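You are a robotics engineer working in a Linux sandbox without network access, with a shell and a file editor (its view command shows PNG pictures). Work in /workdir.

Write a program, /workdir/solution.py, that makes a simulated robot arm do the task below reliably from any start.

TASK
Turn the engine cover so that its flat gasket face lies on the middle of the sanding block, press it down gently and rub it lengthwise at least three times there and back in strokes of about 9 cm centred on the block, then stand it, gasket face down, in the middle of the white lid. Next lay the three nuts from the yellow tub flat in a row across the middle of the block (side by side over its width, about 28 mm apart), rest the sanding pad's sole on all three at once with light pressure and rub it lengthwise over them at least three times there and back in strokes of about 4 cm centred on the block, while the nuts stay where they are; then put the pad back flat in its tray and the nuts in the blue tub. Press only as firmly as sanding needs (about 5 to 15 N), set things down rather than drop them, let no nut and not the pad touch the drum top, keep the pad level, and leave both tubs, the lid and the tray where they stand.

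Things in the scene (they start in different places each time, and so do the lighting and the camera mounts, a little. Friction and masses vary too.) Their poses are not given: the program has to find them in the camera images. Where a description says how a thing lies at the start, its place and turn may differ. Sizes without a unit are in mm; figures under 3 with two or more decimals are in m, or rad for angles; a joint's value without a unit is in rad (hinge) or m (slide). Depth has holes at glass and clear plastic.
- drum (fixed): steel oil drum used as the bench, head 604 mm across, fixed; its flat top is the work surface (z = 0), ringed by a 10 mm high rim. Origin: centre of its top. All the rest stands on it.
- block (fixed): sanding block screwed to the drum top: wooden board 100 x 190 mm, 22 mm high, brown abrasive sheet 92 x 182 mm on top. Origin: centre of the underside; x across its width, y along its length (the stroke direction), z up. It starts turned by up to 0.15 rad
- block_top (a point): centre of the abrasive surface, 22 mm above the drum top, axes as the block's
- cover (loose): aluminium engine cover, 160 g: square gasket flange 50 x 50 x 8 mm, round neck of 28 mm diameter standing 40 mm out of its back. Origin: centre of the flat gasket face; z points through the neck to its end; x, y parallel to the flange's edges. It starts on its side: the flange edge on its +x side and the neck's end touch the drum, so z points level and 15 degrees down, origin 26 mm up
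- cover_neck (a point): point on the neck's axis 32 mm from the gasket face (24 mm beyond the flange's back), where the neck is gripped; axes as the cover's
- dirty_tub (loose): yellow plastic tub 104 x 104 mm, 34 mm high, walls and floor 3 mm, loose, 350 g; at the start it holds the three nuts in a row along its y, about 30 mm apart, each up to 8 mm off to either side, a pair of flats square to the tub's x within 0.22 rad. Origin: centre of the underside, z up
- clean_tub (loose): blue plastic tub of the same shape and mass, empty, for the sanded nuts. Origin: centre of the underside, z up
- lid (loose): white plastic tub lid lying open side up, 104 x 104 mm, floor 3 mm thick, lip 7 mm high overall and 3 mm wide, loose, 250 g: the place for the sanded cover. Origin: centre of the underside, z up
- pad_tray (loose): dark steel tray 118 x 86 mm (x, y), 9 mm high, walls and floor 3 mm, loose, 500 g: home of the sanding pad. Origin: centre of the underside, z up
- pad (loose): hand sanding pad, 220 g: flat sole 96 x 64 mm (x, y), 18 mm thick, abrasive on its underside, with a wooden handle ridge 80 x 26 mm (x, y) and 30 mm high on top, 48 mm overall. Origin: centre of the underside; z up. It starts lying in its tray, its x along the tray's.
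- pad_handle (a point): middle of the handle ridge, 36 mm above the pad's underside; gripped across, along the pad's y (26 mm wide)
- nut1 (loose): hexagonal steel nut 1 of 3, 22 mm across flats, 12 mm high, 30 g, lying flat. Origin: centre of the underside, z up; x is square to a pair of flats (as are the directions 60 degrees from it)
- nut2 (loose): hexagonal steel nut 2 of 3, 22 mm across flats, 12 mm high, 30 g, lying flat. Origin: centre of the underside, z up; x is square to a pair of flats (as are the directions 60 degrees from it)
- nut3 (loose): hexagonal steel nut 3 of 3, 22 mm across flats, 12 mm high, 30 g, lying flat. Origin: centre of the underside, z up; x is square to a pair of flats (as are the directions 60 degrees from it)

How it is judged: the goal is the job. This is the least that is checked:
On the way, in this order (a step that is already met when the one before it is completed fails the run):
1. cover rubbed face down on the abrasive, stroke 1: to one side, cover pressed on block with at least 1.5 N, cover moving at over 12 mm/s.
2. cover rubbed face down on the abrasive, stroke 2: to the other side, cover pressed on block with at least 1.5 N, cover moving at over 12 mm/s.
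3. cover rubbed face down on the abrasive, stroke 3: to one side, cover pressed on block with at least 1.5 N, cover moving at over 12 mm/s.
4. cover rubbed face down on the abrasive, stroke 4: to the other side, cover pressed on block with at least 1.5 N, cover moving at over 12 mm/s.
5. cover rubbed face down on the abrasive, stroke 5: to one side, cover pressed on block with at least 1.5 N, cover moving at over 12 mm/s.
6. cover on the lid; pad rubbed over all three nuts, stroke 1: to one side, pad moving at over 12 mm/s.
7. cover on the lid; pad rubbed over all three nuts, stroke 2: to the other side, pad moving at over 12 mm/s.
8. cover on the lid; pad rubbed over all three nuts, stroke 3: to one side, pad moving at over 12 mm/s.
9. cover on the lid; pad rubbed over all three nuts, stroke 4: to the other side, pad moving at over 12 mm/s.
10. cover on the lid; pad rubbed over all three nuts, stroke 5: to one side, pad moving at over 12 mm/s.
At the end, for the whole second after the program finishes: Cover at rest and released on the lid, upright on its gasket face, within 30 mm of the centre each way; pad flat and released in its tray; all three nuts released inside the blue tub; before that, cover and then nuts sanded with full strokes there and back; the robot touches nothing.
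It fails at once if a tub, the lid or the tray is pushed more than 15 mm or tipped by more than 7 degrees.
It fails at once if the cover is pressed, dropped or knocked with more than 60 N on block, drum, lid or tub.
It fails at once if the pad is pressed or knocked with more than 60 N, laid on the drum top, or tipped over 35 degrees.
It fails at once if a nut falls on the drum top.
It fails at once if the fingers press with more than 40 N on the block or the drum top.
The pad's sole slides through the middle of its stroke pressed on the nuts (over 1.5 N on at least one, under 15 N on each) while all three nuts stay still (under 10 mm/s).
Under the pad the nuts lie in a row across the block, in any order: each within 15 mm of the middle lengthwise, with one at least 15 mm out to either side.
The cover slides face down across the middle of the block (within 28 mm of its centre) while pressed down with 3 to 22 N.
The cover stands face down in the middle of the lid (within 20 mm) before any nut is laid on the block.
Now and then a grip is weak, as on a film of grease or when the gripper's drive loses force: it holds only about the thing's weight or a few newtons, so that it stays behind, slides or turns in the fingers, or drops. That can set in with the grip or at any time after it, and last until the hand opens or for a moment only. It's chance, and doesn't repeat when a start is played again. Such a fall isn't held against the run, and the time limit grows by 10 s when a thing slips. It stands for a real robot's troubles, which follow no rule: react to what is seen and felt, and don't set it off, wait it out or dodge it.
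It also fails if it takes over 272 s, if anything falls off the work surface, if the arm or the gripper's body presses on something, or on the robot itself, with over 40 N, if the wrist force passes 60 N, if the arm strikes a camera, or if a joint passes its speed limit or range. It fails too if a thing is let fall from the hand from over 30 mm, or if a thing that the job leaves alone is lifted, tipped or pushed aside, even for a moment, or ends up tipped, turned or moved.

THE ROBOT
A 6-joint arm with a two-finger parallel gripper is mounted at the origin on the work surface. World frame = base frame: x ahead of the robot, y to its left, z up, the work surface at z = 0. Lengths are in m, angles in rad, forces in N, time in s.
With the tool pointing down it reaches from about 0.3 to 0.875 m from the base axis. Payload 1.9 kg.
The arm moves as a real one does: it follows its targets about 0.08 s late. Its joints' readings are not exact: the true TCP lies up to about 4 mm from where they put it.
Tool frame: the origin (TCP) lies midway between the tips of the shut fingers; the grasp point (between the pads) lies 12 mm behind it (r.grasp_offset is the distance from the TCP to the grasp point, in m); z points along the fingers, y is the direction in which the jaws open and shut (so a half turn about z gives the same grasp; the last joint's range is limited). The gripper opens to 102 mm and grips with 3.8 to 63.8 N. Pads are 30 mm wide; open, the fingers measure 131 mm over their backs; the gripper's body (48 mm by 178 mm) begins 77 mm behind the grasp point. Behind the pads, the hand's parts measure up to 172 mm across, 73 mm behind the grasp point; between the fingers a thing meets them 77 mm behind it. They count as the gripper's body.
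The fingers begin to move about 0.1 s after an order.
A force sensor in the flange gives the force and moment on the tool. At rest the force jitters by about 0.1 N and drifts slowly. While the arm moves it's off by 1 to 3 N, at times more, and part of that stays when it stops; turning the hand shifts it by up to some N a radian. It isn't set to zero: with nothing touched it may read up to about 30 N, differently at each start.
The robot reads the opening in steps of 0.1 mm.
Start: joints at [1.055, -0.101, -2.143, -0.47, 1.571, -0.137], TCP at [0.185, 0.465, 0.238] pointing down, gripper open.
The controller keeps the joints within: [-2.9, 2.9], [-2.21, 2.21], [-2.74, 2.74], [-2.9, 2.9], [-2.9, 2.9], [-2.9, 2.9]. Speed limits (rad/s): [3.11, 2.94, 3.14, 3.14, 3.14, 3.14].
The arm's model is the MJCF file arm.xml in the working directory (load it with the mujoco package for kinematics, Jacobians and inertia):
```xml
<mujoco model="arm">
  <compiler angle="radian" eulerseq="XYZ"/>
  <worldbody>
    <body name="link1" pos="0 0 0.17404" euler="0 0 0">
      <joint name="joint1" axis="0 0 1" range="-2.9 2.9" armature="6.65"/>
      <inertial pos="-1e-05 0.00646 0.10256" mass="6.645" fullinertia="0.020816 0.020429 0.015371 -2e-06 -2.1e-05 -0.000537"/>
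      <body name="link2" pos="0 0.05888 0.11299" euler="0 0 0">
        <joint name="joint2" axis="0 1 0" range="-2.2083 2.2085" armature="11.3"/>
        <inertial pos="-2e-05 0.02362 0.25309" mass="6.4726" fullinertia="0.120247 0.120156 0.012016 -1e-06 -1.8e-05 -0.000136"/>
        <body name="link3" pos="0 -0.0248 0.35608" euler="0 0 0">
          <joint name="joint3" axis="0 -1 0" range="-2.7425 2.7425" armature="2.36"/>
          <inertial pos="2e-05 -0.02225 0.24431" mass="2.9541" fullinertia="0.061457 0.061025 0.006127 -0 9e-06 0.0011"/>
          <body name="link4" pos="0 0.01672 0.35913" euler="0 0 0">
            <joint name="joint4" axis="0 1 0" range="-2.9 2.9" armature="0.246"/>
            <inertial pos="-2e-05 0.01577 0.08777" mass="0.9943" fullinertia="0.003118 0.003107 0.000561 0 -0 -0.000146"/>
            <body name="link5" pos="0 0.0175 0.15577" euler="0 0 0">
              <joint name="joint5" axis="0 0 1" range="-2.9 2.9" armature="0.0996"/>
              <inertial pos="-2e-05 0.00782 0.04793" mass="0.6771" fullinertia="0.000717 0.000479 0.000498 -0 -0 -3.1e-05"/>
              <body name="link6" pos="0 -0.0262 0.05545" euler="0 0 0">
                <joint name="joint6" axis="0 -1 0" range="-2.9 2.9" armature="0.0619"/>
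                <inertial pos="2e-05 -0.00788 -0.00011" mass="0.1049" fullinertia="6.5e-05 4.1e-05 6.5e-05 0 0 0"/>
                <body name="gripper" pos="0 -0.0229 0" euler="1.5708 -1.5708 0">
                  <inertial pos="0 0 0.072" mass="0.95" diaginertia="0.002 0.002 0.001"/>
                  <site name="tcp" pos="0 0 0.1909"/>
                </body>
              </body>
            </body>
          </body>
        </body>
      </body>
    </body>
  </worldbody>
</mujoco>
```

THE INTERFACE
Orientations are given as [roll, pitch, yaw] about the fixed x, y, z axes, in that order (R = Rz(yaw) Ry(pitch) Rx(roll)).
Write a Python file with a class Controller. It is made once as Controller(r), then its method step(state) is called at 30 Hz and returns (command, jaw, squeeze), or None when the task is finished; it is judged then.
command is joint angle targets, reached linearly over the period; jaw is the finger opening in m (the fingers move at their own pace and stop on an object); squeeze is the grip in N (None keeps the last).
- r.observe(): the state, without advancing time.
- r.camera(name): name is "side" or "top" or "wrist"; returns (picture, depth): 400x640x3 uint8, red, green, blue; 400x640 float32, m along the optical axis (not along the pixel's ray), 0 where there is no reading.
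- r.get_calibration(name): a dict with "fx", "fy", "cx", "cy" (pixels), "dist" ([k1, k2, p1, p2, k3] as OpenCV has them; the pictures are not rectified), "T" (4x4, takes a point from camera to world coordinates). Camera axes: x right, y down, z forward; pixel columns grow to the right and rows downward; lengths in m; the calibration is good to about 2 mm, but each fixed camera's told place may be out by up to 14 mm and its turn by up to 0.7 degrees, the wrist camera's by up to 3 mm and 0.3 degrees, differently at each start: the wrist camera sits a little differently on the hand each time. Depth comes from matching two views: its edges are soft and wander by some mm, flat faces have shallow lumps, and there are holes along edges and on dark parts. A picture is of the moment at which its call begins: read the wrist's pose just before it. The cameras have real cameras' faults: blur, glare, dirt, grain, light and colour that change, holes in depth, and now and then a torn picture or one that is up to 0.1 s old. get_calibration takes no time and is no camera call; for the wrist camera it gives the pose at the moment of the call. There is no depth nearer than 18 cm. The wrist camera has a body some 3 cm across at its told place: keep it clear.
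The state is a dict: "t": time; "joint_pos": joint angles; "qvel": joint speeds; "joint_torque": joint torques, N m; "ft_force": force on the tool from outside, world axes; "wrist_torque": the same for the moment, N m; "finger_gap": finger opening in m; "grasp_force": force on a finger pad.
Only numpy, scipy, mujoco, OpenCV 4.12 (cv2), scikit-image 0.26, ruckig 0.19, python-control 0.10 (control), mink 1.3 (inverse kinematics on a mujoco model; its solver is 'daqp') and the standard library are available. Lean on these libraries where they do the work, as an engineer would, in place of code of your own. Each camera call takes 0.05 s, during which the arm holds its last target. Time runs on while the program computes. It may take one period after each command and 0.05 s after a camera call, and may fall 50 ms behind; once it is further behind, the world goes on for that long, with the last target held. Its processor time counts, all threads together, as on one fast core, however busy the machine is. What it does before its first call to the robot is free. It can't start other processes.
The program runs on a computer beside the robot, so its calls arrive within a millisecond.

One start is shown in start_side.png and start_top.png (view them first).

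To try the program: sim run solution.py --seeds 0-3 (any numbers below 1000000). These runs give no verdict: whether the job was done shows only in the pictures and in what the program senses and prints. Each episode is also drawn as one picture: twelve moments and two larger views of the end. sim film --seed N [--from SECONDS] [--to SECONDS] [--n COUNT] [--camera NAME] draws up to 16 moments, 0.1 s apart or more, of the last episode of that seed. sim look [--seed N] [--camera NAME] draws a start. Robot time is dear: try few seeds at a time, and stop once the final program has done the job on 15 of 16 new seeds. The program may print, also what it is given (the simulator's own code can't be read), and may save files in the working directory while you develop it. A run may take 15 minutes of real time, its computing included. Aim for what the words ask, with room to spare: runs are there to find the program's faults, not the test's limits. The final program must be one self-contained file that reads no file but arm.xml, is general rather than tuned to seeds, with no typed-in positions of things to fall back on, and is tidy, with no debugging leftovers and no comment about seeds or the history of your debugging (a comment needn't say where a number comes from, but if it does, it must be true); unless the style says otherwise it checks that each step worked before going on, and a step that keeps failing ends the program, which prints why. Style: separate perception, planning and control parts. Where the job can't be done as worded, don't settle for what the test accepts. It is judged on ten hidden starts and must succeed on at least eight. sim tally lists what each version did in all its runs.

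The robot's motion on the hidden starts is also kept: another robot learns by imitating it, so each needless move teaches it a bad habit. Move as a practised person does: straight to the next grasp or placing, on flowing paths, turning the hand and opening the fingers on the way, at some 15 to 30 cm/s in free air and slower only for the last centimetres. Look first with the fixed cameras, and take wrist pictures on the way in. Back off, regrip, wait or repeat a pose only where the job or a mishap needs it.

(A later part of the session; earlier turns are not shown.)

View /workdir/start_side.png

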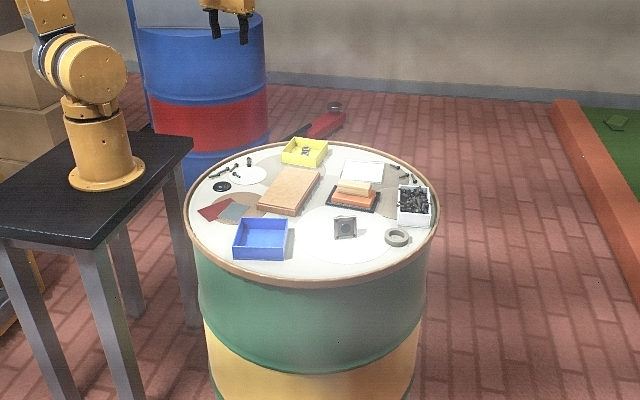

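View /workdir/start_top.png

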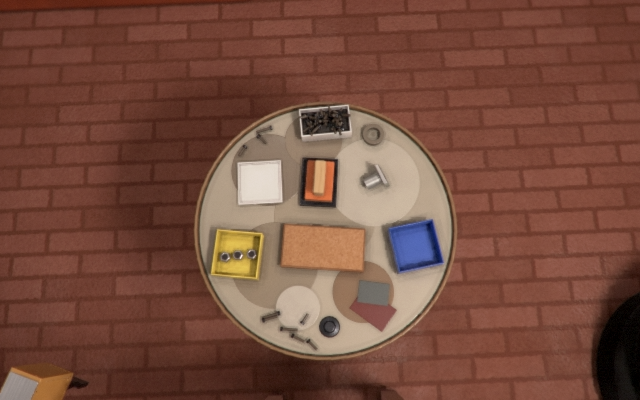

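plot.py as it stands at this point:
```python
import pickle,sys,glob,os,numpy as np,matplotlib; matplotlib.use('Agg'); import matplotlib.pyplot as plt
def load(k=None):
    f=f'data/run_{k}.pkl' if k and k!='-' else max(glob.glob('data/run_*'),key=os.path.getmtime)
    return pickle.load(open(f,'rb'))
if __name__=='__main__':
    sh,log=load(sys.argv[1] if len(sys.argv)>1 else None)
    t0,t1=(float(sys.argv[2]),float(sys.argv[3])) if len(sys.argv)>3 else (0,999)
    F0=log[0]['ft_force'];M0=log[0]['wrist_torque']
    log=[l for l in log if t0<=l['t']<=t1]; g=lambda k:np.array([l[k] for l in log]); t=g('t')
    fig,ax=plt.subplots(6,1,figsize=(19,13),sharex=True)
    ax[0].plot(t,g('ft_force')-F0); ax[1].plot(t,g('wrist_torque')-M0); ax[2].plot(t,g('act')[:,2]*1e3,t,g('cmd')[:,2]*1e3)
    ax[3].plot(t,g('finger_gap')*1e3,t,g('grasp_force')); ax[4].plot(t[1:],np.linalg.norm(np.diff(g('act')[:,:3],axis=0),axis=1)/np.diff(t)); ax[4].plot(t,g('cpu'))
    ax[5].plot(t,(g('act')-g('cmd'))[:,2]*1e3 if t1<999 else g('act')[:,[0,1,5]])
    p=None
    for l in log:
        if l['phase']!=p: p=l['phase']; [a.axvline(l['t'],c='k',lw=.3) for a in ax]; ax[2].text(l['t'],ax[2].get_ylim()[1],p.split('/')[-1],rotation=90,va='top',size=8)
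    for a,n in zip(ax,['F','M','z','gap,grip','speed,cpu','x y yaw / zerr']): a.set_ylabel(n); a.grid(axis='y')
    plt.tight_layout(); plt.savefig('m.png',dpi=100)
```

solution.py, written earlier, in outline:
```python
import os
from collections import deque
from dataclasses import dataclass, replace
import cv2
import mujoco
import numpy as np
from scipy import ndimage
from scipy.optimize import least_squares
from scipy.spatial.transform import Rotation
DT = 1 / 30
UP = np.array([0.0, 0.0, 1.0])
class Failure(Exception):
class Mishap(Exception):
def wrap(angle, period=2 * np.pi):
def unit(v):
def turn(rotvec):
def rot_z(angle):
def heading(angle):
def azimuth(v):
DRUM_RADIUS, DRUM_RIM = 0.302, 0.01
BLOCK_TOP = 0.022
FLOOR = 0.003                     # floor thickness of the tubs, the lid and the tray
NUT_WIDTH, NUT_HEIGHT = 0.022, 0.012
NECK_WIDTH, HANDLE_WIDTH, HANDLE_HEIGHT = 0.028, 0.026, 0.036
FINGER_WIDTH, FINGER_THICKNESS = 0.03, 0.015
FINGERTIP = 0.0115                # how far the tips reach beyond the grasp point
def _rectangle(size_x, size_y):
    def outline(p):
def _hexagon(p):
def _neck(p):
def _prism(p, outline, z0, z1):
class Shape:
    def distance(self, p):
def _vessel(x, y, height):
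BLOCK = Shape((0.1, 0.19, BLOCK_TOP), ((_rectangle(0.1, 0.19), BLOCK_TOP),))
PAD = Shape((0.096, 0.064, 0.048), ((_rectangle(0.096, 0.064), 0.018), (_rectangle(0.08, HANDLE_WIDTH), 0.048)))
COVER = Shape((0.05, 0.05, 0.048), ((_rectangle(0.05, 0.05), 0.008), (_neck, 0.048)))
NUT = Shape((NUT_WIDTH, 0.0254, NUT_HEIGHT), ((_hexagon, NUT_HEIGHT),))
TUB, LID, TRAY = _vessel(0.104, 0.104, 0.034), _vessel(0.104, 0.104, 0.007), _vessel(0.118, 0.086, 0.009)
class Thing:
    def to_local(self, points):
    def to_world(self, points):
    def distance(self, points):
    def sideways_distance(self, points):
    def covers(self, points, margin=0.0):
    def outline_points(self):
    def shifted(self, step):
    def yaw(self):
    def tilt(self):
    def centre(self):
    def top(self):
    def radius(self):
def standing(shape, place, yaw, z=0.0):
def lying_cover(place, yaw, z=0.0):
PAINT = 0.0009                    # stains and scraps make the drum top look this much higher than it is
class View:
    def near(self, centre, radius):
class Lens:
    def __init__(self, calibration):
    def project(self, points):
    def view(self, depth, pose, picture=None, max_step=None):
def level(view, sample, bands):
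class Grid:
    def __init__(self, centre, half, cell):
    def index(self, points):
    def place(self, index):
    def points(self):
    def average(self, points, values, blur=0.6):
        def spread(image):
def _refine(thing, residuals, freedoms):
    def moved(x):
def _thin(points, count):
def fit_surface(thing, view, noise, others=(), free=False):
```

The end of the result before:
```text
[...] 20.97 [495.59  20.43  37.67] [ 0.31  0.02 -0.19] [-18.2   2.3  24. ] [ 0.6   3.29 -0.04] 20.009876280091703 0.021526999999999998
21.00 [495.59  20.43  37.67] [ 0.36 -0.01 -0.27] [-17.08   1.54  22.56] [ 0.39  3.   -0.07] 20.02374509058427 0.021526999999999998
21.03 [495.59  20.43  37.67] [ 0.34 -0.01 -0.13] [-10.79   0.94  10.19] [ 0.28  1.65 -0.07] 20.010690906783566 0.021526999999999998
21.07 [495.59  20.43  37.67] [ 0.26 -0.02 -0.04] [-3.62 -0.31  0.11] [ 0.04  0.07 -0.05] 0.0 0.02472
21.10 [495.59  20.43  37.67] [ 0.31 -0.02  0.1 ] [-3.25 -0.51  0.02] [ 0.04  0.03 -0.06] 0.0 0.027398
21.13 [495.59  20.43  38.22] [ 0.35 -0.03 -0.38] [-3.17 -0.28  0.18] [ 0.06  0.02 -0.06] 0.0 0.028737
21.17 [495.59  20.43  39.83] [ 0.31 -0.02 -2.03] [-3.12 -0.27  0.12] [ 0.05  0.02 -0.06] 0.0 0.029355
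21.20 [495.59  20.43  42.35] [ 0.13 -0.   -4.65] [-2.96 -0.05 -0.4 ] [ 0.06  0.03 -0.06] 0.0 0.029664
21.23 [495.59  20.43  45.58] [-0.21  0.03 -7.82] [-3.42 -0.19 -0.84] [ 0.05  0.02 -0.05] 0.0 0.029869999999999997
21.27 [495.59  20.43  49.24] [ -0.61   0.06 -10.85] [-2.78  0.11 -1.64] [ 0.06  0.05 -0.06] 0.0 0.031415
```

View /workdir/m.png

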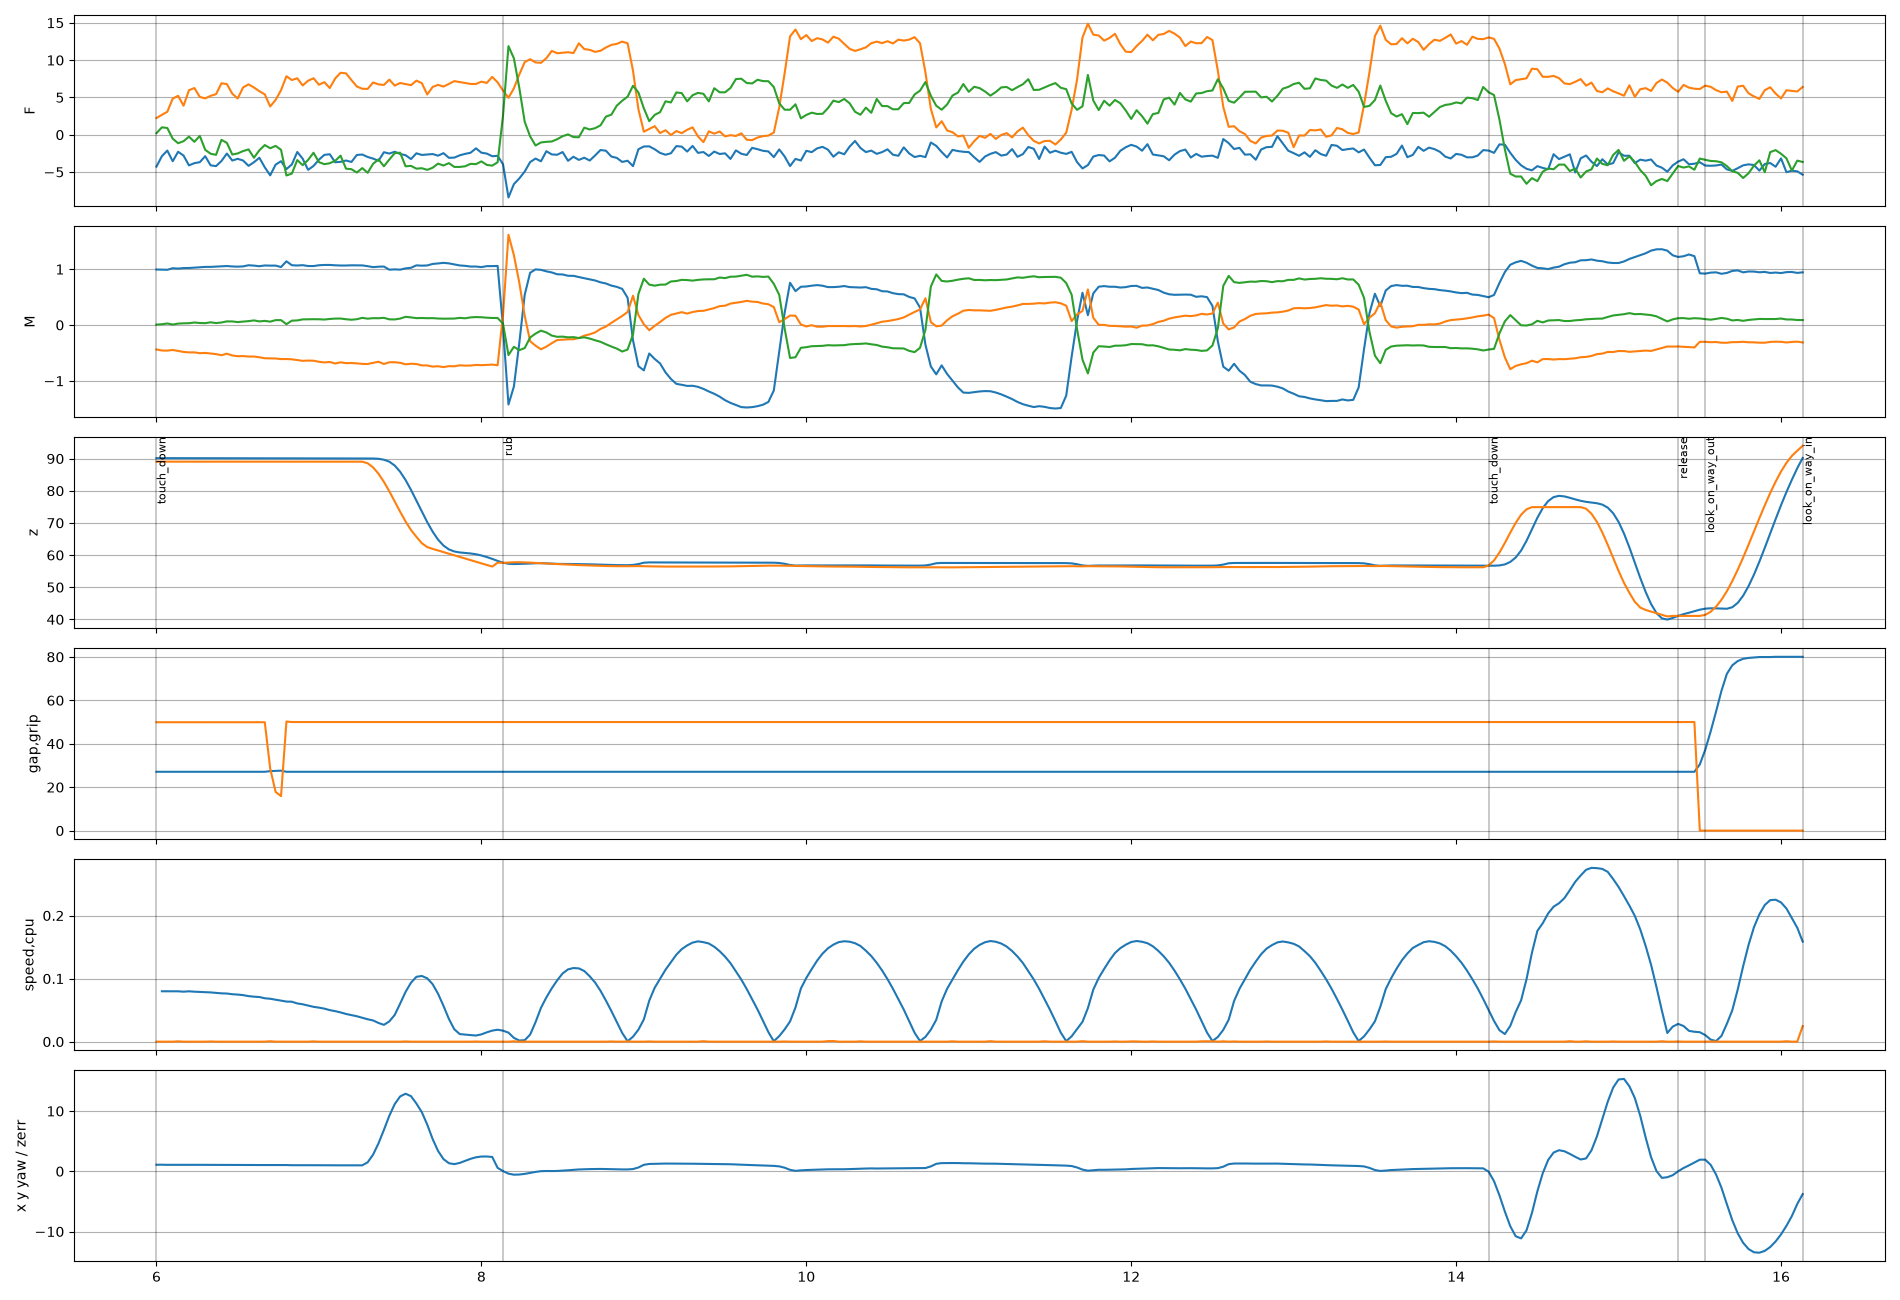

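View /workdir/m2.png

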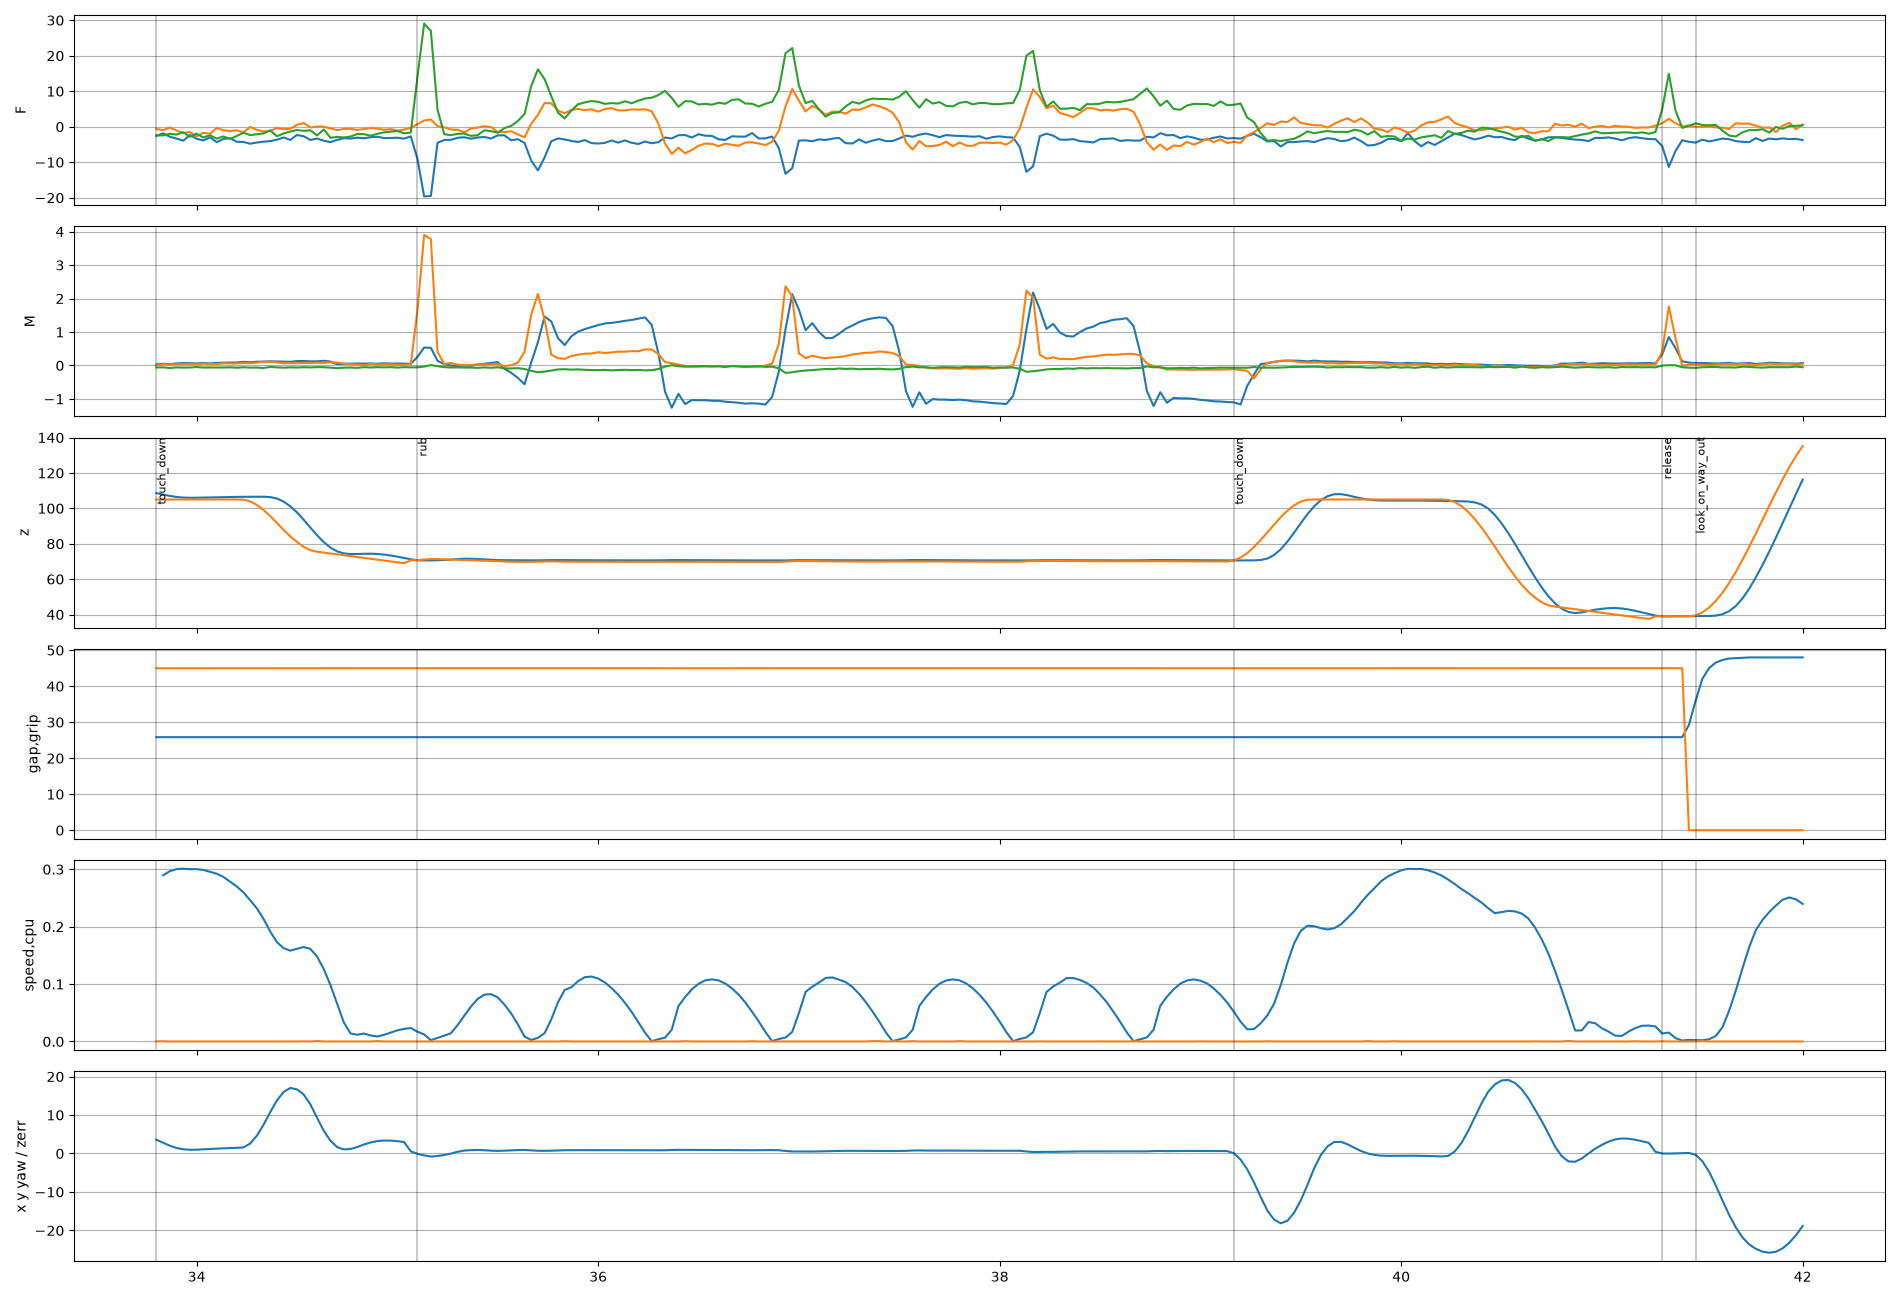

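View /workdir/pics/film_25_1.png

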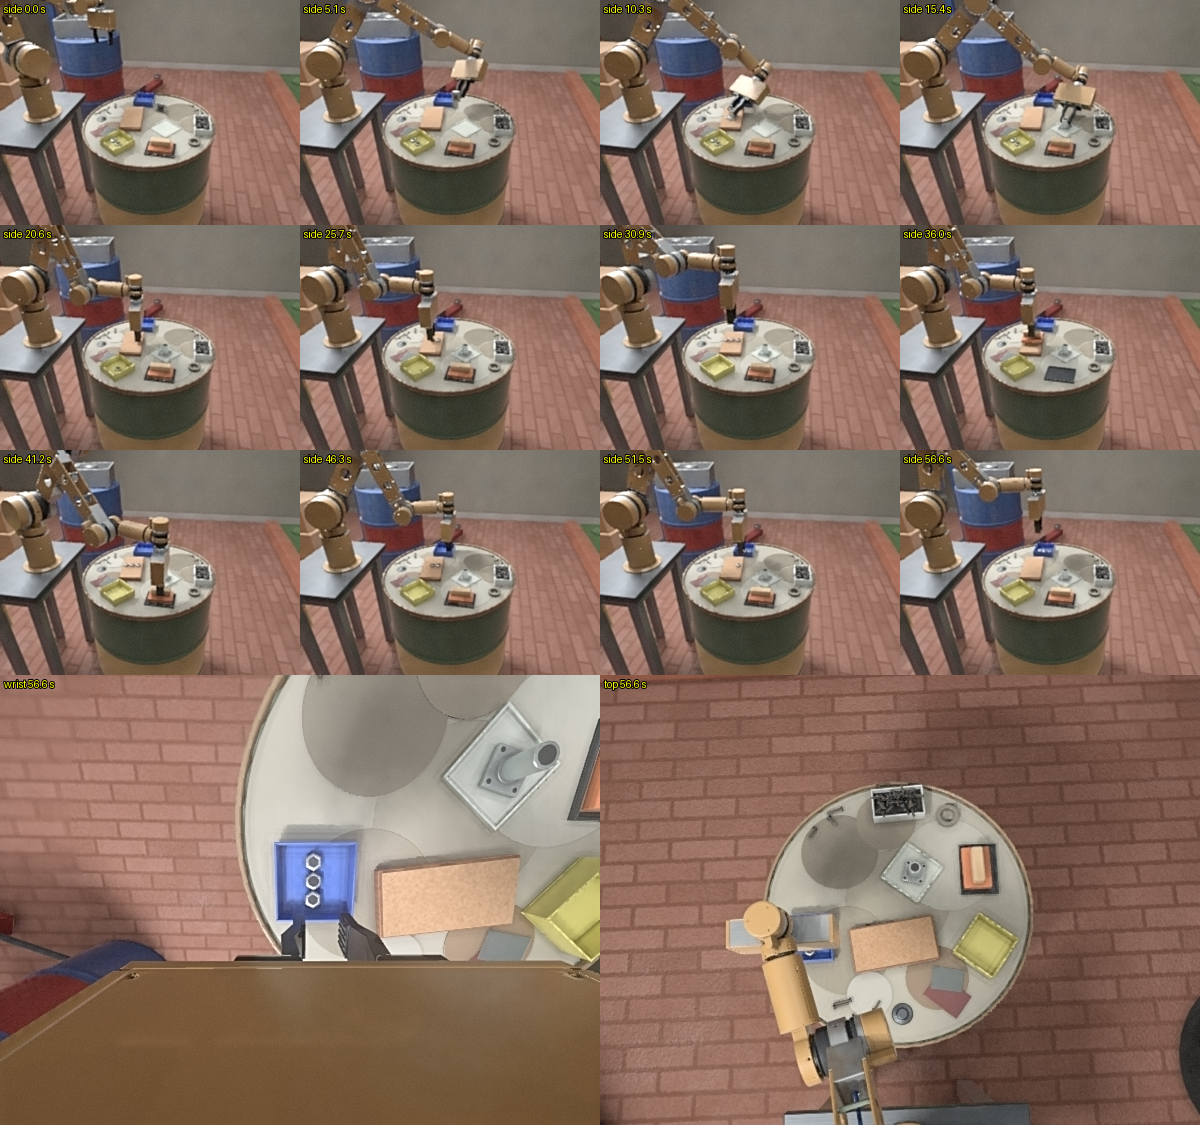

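```bash
cd /workdir; cat > t6.py <<'E'
from plot import *
from solution import *
from scipy.interpolate import CubicSpline
np.set_printoptions(precision=4,suppress=True,linewidth=170)
sh,log=load('307883'); arm=Arm(); g=lambda k:np.array([l[k] for l in log])
t=g('t');q=g('joint_pos');v=g('qvel');tau=g('joint_torque')
u=np.array([arm.inverse(l['cmd'],l['joint_pos']) for l in log])
m,d=arm.model,arm.data; B=[];Ms=[]
for a,b in zip(q,v):
    d.qpos[:]=a;d.qvel[:]=b;mujoco.mj_forward(m,d);B.append(d.qfrc_bias.copy());M=np.zeros((6,6));mujoco.mj_fullM(m,M,d.qM) if hasattr(d,'qM') else mujoco.mj_fullM(m,d,M);Ms.append(M)
B=np.array(B);Ms=np.array(Ms); print(np.diag(Ms[700]))
N=len(t); ok=np.array([i>8 and i<N-3 and np.allclose(np.diff(t[i-7:i+3]),DT,atol=2e-3) and 'rub' not in log[i]['phase'] for i in range(N)])
I=np.flatnonzero(ok); acc=np.gradient(v,t,axis=0); Ma=np.einsum('nij,nj->ni',Ms,acc)
fig,ax=plt.subplots(6,1,figsize=(19,13),sharex=True)
for j in range(6):
    A=np.c_[np.array([u[I-k,j]-q[I,j] for k in range(0,7)]).T,v[I,j],np.ones(len(I))]
    w=np.linalg.lstsq(A,(tau-B)[I,j],rcond=None)[0]; print(j,'tau',w,w[:7].sum(),((tau-B)[I,j]-A@w).std(),(tau-B)[I,j].std())
    best=[]
    for lag in np.arange(.06,.16,.004):
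        e=np.interp(t-lag,t,u[:,j])-q[:,j]
        A=np.c_[Ma[I,j],np.tanh(v[I,j]/.01),np.gradient(Ma[:,j],t)[I],np.ones(len(I))]; w=np.linalg.lstsq(A,e[I],rcond=None)[0]; best.append(((e[I]-A@w).std()*1e3,lag,w*1e3,e[I].std()*1e3))
    b=min(best,key=lambda x:x[0]);print('   ',b)
    e=np.interp(t-b[1],t,u[:,j])-q[:,j]; ax[j].plot(t,e*1e3,t,Ma[:,j]*b[2][0],t,v[:,j]*5,t,(tau-B)[:,j]*.5); ax[j].grid()
plt.xlim(18.5,27);plt.tight_layout();plt.savefig('m.png',dpi=100)
E
python t6.py
```

View /workdir/m.png

```text
Traceback (most recent call last):
  File "/workdir/t6.py", line 10, in <module>
    d.qpos[:]=a;d.qvel[:]=b;mujoco.mj_forward(m,d);B.append(d.qfrc_bias.copy());M=np.zeros((6,6));mujoco.mj_fullM(m,M,d.qM) if hasattr(d,'qM') else mujoco.mj_fullM(m,d,M);Ms.append(M)
                                                                                                  ~~~~~~~~~~~~~~~^^^^^^^^^^
TypeError: mj_fullM(): incompatible function arguments. The following argument types are supported:
    1. (m: mujoco._structs.MjModel, d: mujoco._structs.MjData, dst: typing.Annotated[numpy.typing.NDArray[numpy.float64], "[m, n]", "flags.writeable", "flags.c_contiguous"]) -> None

Invoked with: <mujoco._structs.MjModel object at 0x7f014e63e070>, array([[0., 0., 0., 0., 0., 0.],
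       [0., 0., 0., 0., 0., 0.],
       [0., 0., 0., 0., 0., 0.],
       [0., 0., 0., 0., 0., 0.],
       [0., 0., 0., 0., 0., 0.],
       [0., 0., 0., 0., 0., 0.]]), array([ 7.4496, 12.8022, -0.1712,  3.3755, -0.6314, -0.0412,  0.3488, -0.2647,  0.2083,  0.0078,  0.1163,  0.    , -0.    ,  0.    ,  0.0561,  0.0629,  0.    , -0.    ,
        0.    ,  0.    , -0.001 ])
```

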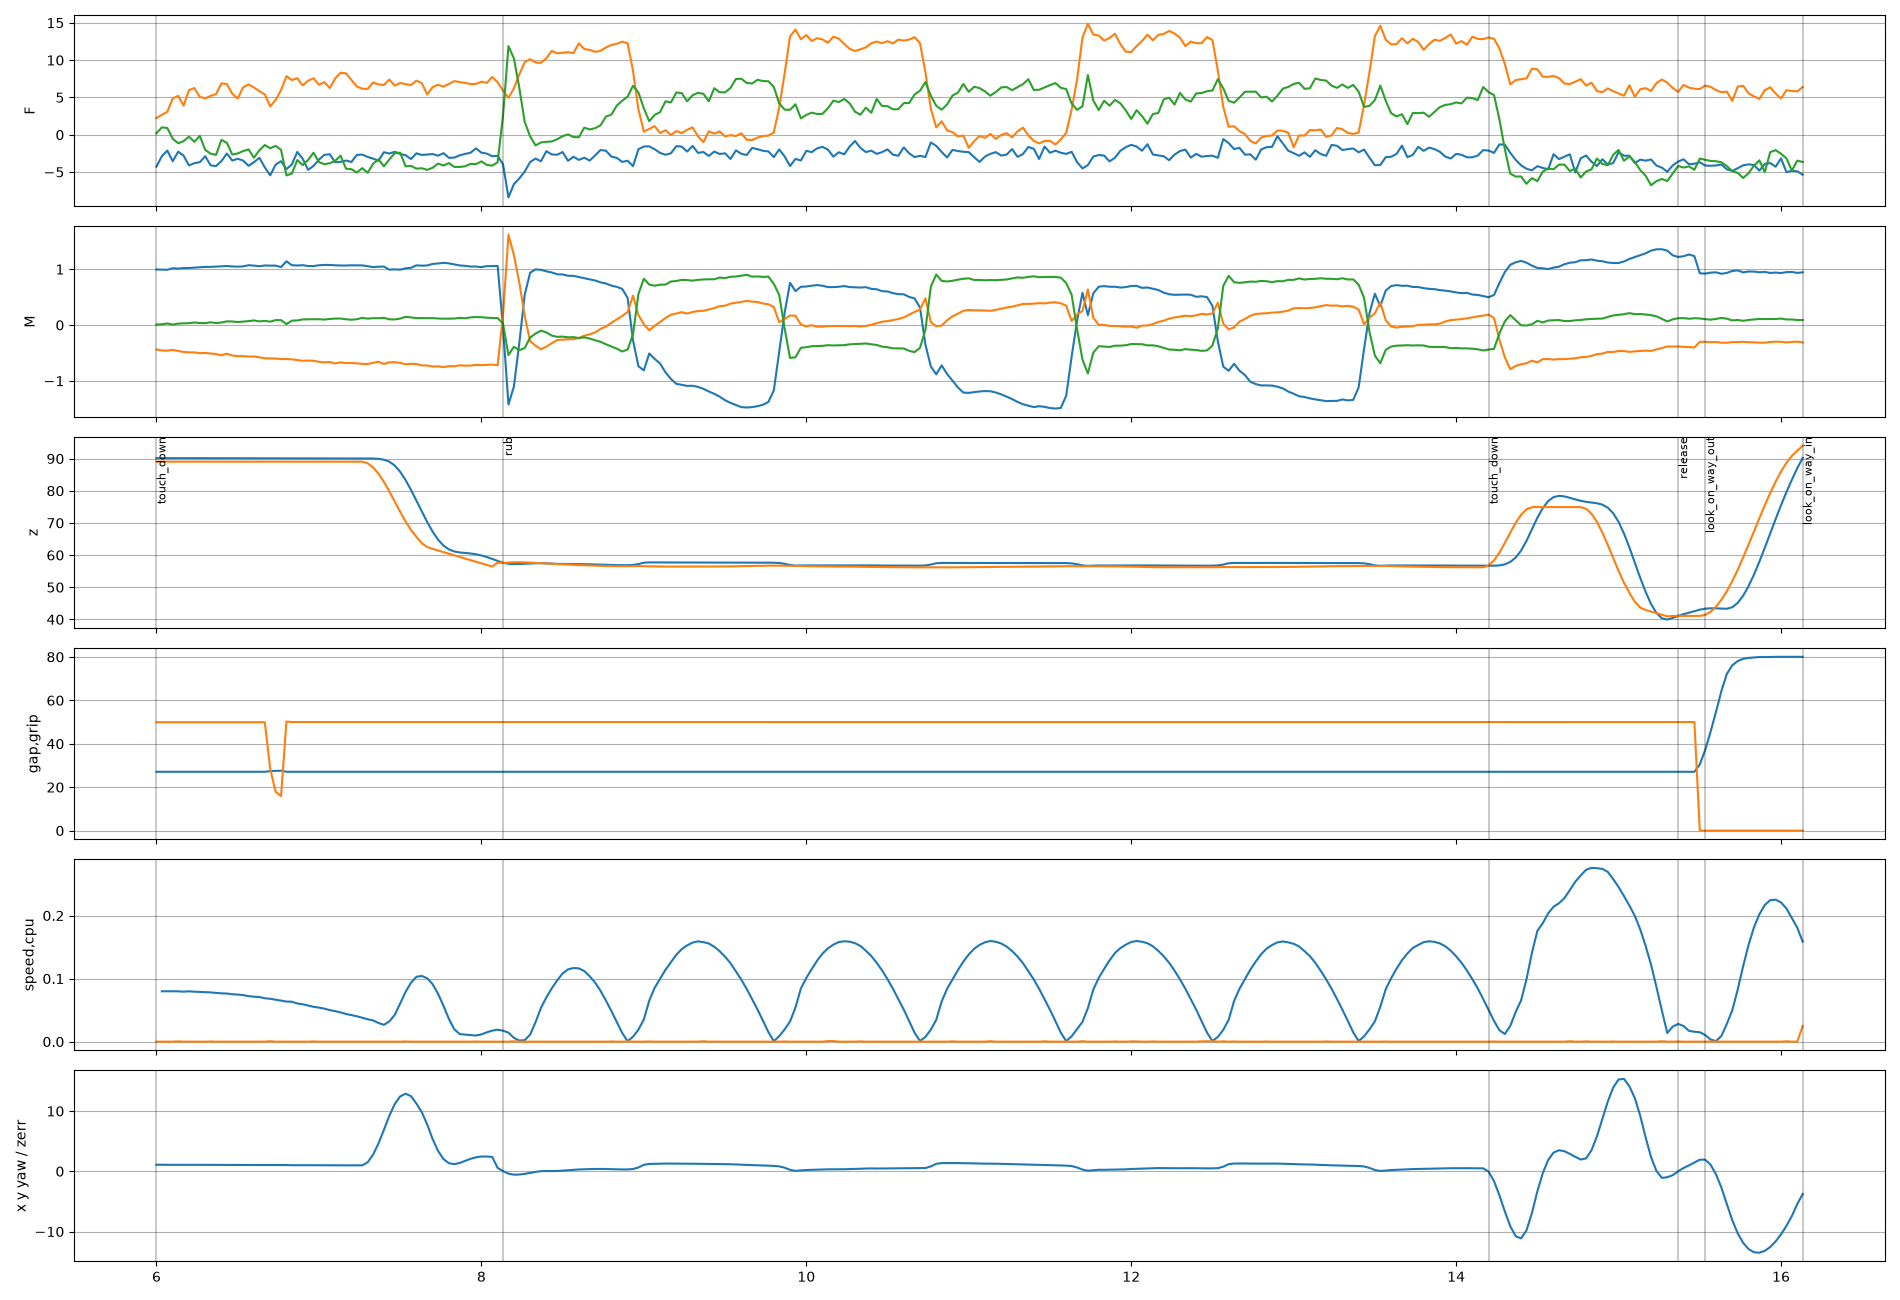

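```bash
cd /workdir; sed -i "s/mujoco.mj_fullM(m,M,d.qM) if hasattr(d,'qM') else //" t6.py; python t6.py
```

View /workdir/m.png

```text
[ 7.4324 12.5792  3.256   0.3488  0.1163  0.0629]
0 tau [ 1723.6477 -2786.205   3019.8423 -2047.7594    13.9541   687.068    117.6079   -24.5462    -0.2975] 728.1555717120657 1.7291438900013474 5.837548348341175
    (np.float64(0.9154488117208115), np.float64(0.10400000000000004), array([ 0.1674,  0.9361, -0.0225,  0.1432]), np.float64(1.7022134874345751))
1 tau [  269.01     928.4522  1167.8712   160.3428 -1528.2927 -1961.6304  2200.9276   -88.8105    -1.2704] 1236.6808042714733 3.0699062211496777 17.537292991684687
    (np.float64(1.4037846233588789), np.float64(0.10800000000000004), array([ 0.0952,  0.3672, -0.0086,  1.0106]), np.float64(2.7471172771280257))
2 tau [ -11.9595  699.153   353.2872   78.9474 -553.3632  717.8034 -169.5713  -49.0015    0.5447] 1114.2969697655312 1.0761034549065844 2.708326428412522
    (np.float64(0.7895370036533929), np.float64(0.10800000000000004), array([ 0.0896,  0.5516, -0.0091, -0.1104]), np.float64(0.956455453678489))
3 tau [ -9.1761 108.4433  49.833  106.8157   2.4779  96.9548   4.2306  -2.3535  -0.0298] 359.57913773405096 0.43874182998492167 0.8851416787388796
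    (np.float64(1.6916580118541786), np.float64(0.10800000000000004), array([-2.1142,  0.8255,  0.158 , -0.2267]), np.float64(1.9863974569510174))
4 tau [  96.5264 -153.3094  197.336   -84.8614   47.0736  202.8173  -73.1886    0.6338   -0.0476] 232.39404763111096 0.13457921828140282 0.18878573726324488
    (np.float64(0.5112345806260987), np.float64(0.10800000000000004), array([-2.7625,  0.1794,  0.1777,  0.0829]), np.float64(0.5386994424312155))
5 tau [ -17.1487   81.6663  -30.9243   44.182   155.6625 -107.9594   79.8057    2.0203   -0.0112] 205.28417529185776 0.12103055463230025 0.19262940870012168
    (np.float64(0.509288860691382), np.float64(0.10800000000000004), array([-18.1664,  -0.028 ,   0.908 ,   0.0483]), np.float64(1.1975794950865706))
```

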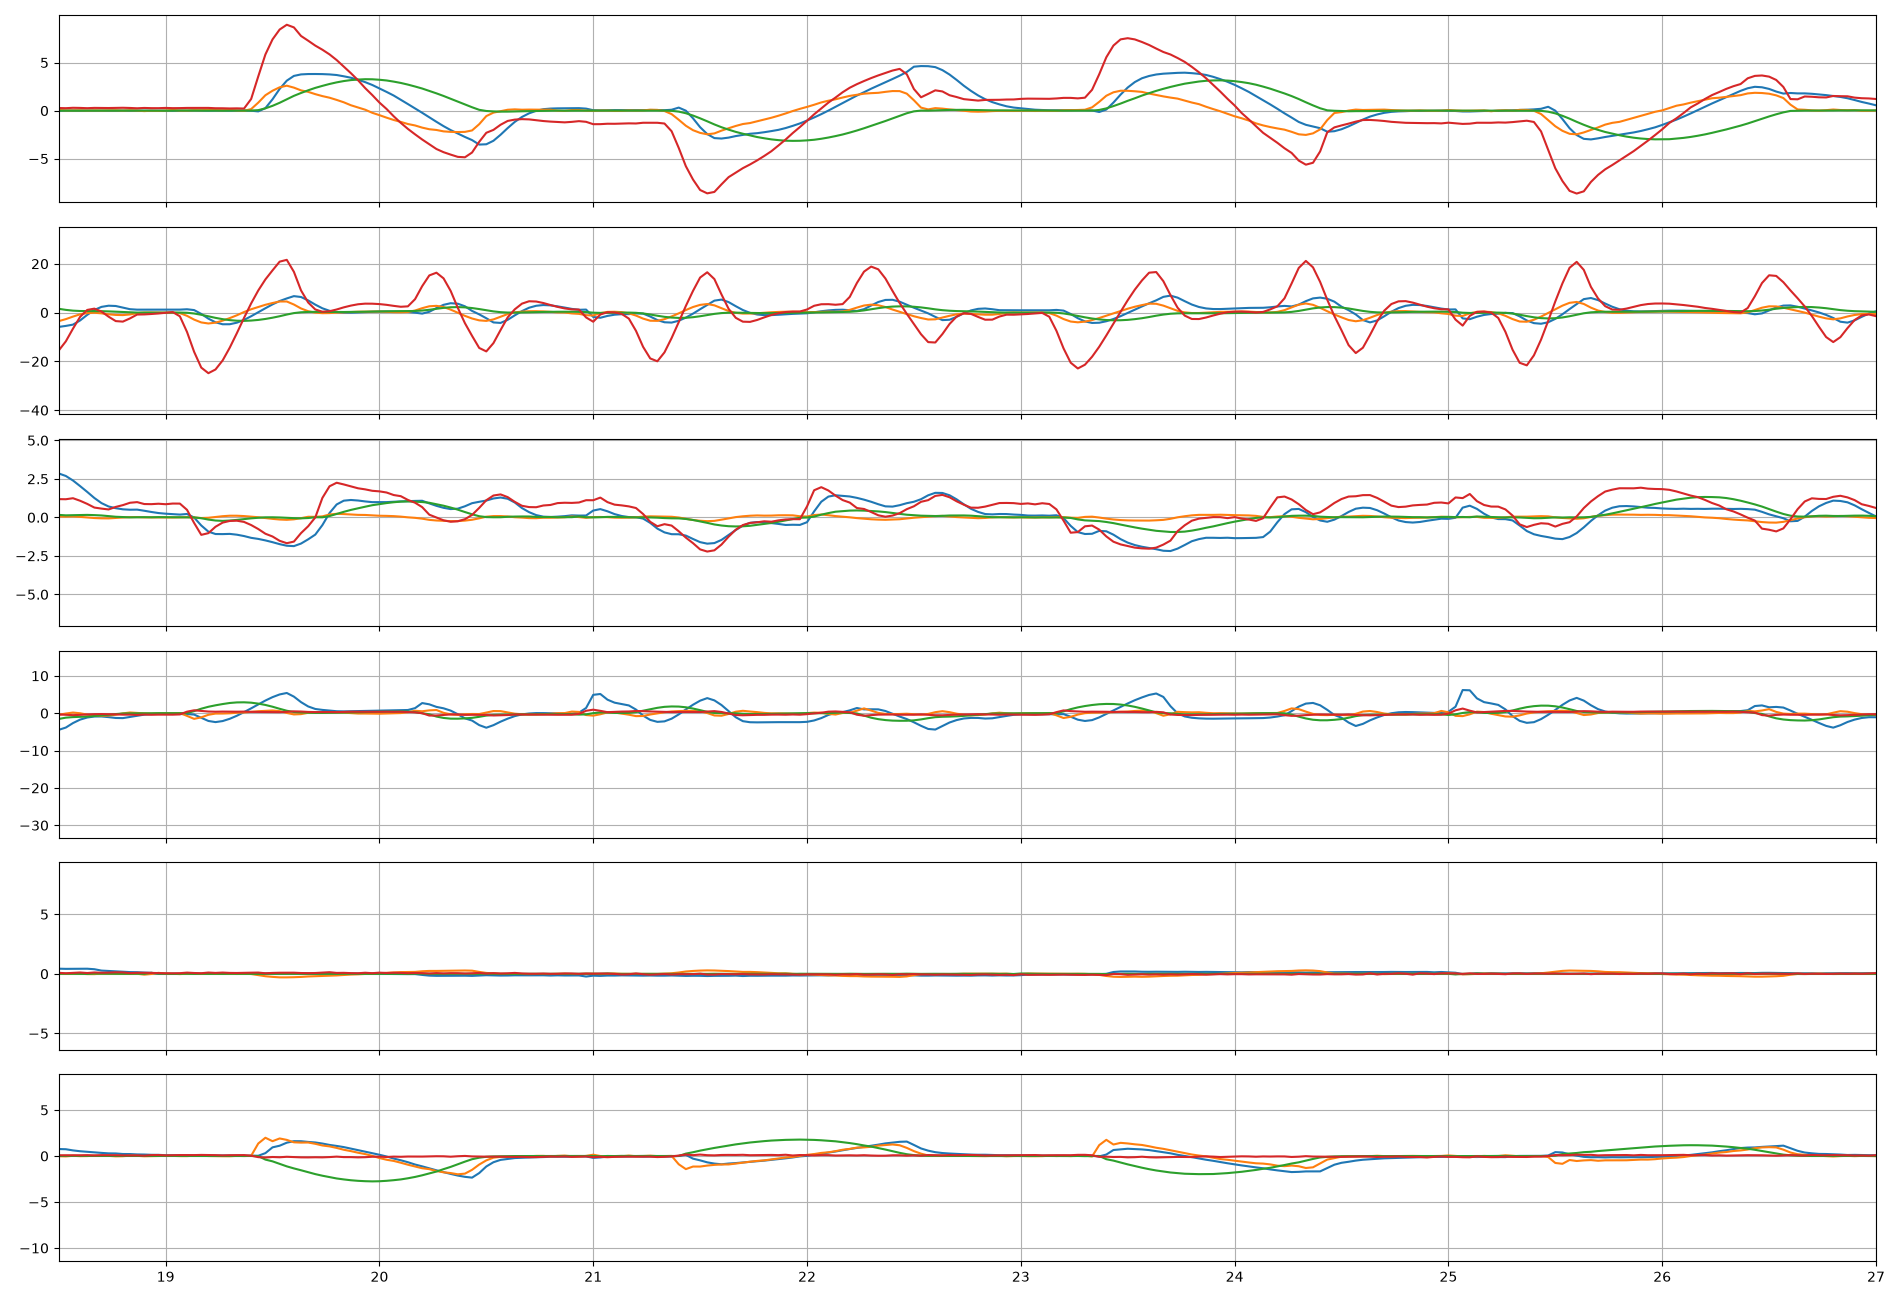

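```bash
cd /workdir; sim film --seed 1 --from 6.5 --to 7.0 --n 6 --camera wrist; sim film --seed 1 --from 4.2 --to 15.2 --n 12 --camera wrist;  sim film --seed 1 --from 19 --to 41 --n 12 --camera wrist
```

```text
picture: /workdir/pics/part_0_1.png
picture: /workdir/pics/part_1_1.png
picture: /workdir/pics/part_2_1.png
```

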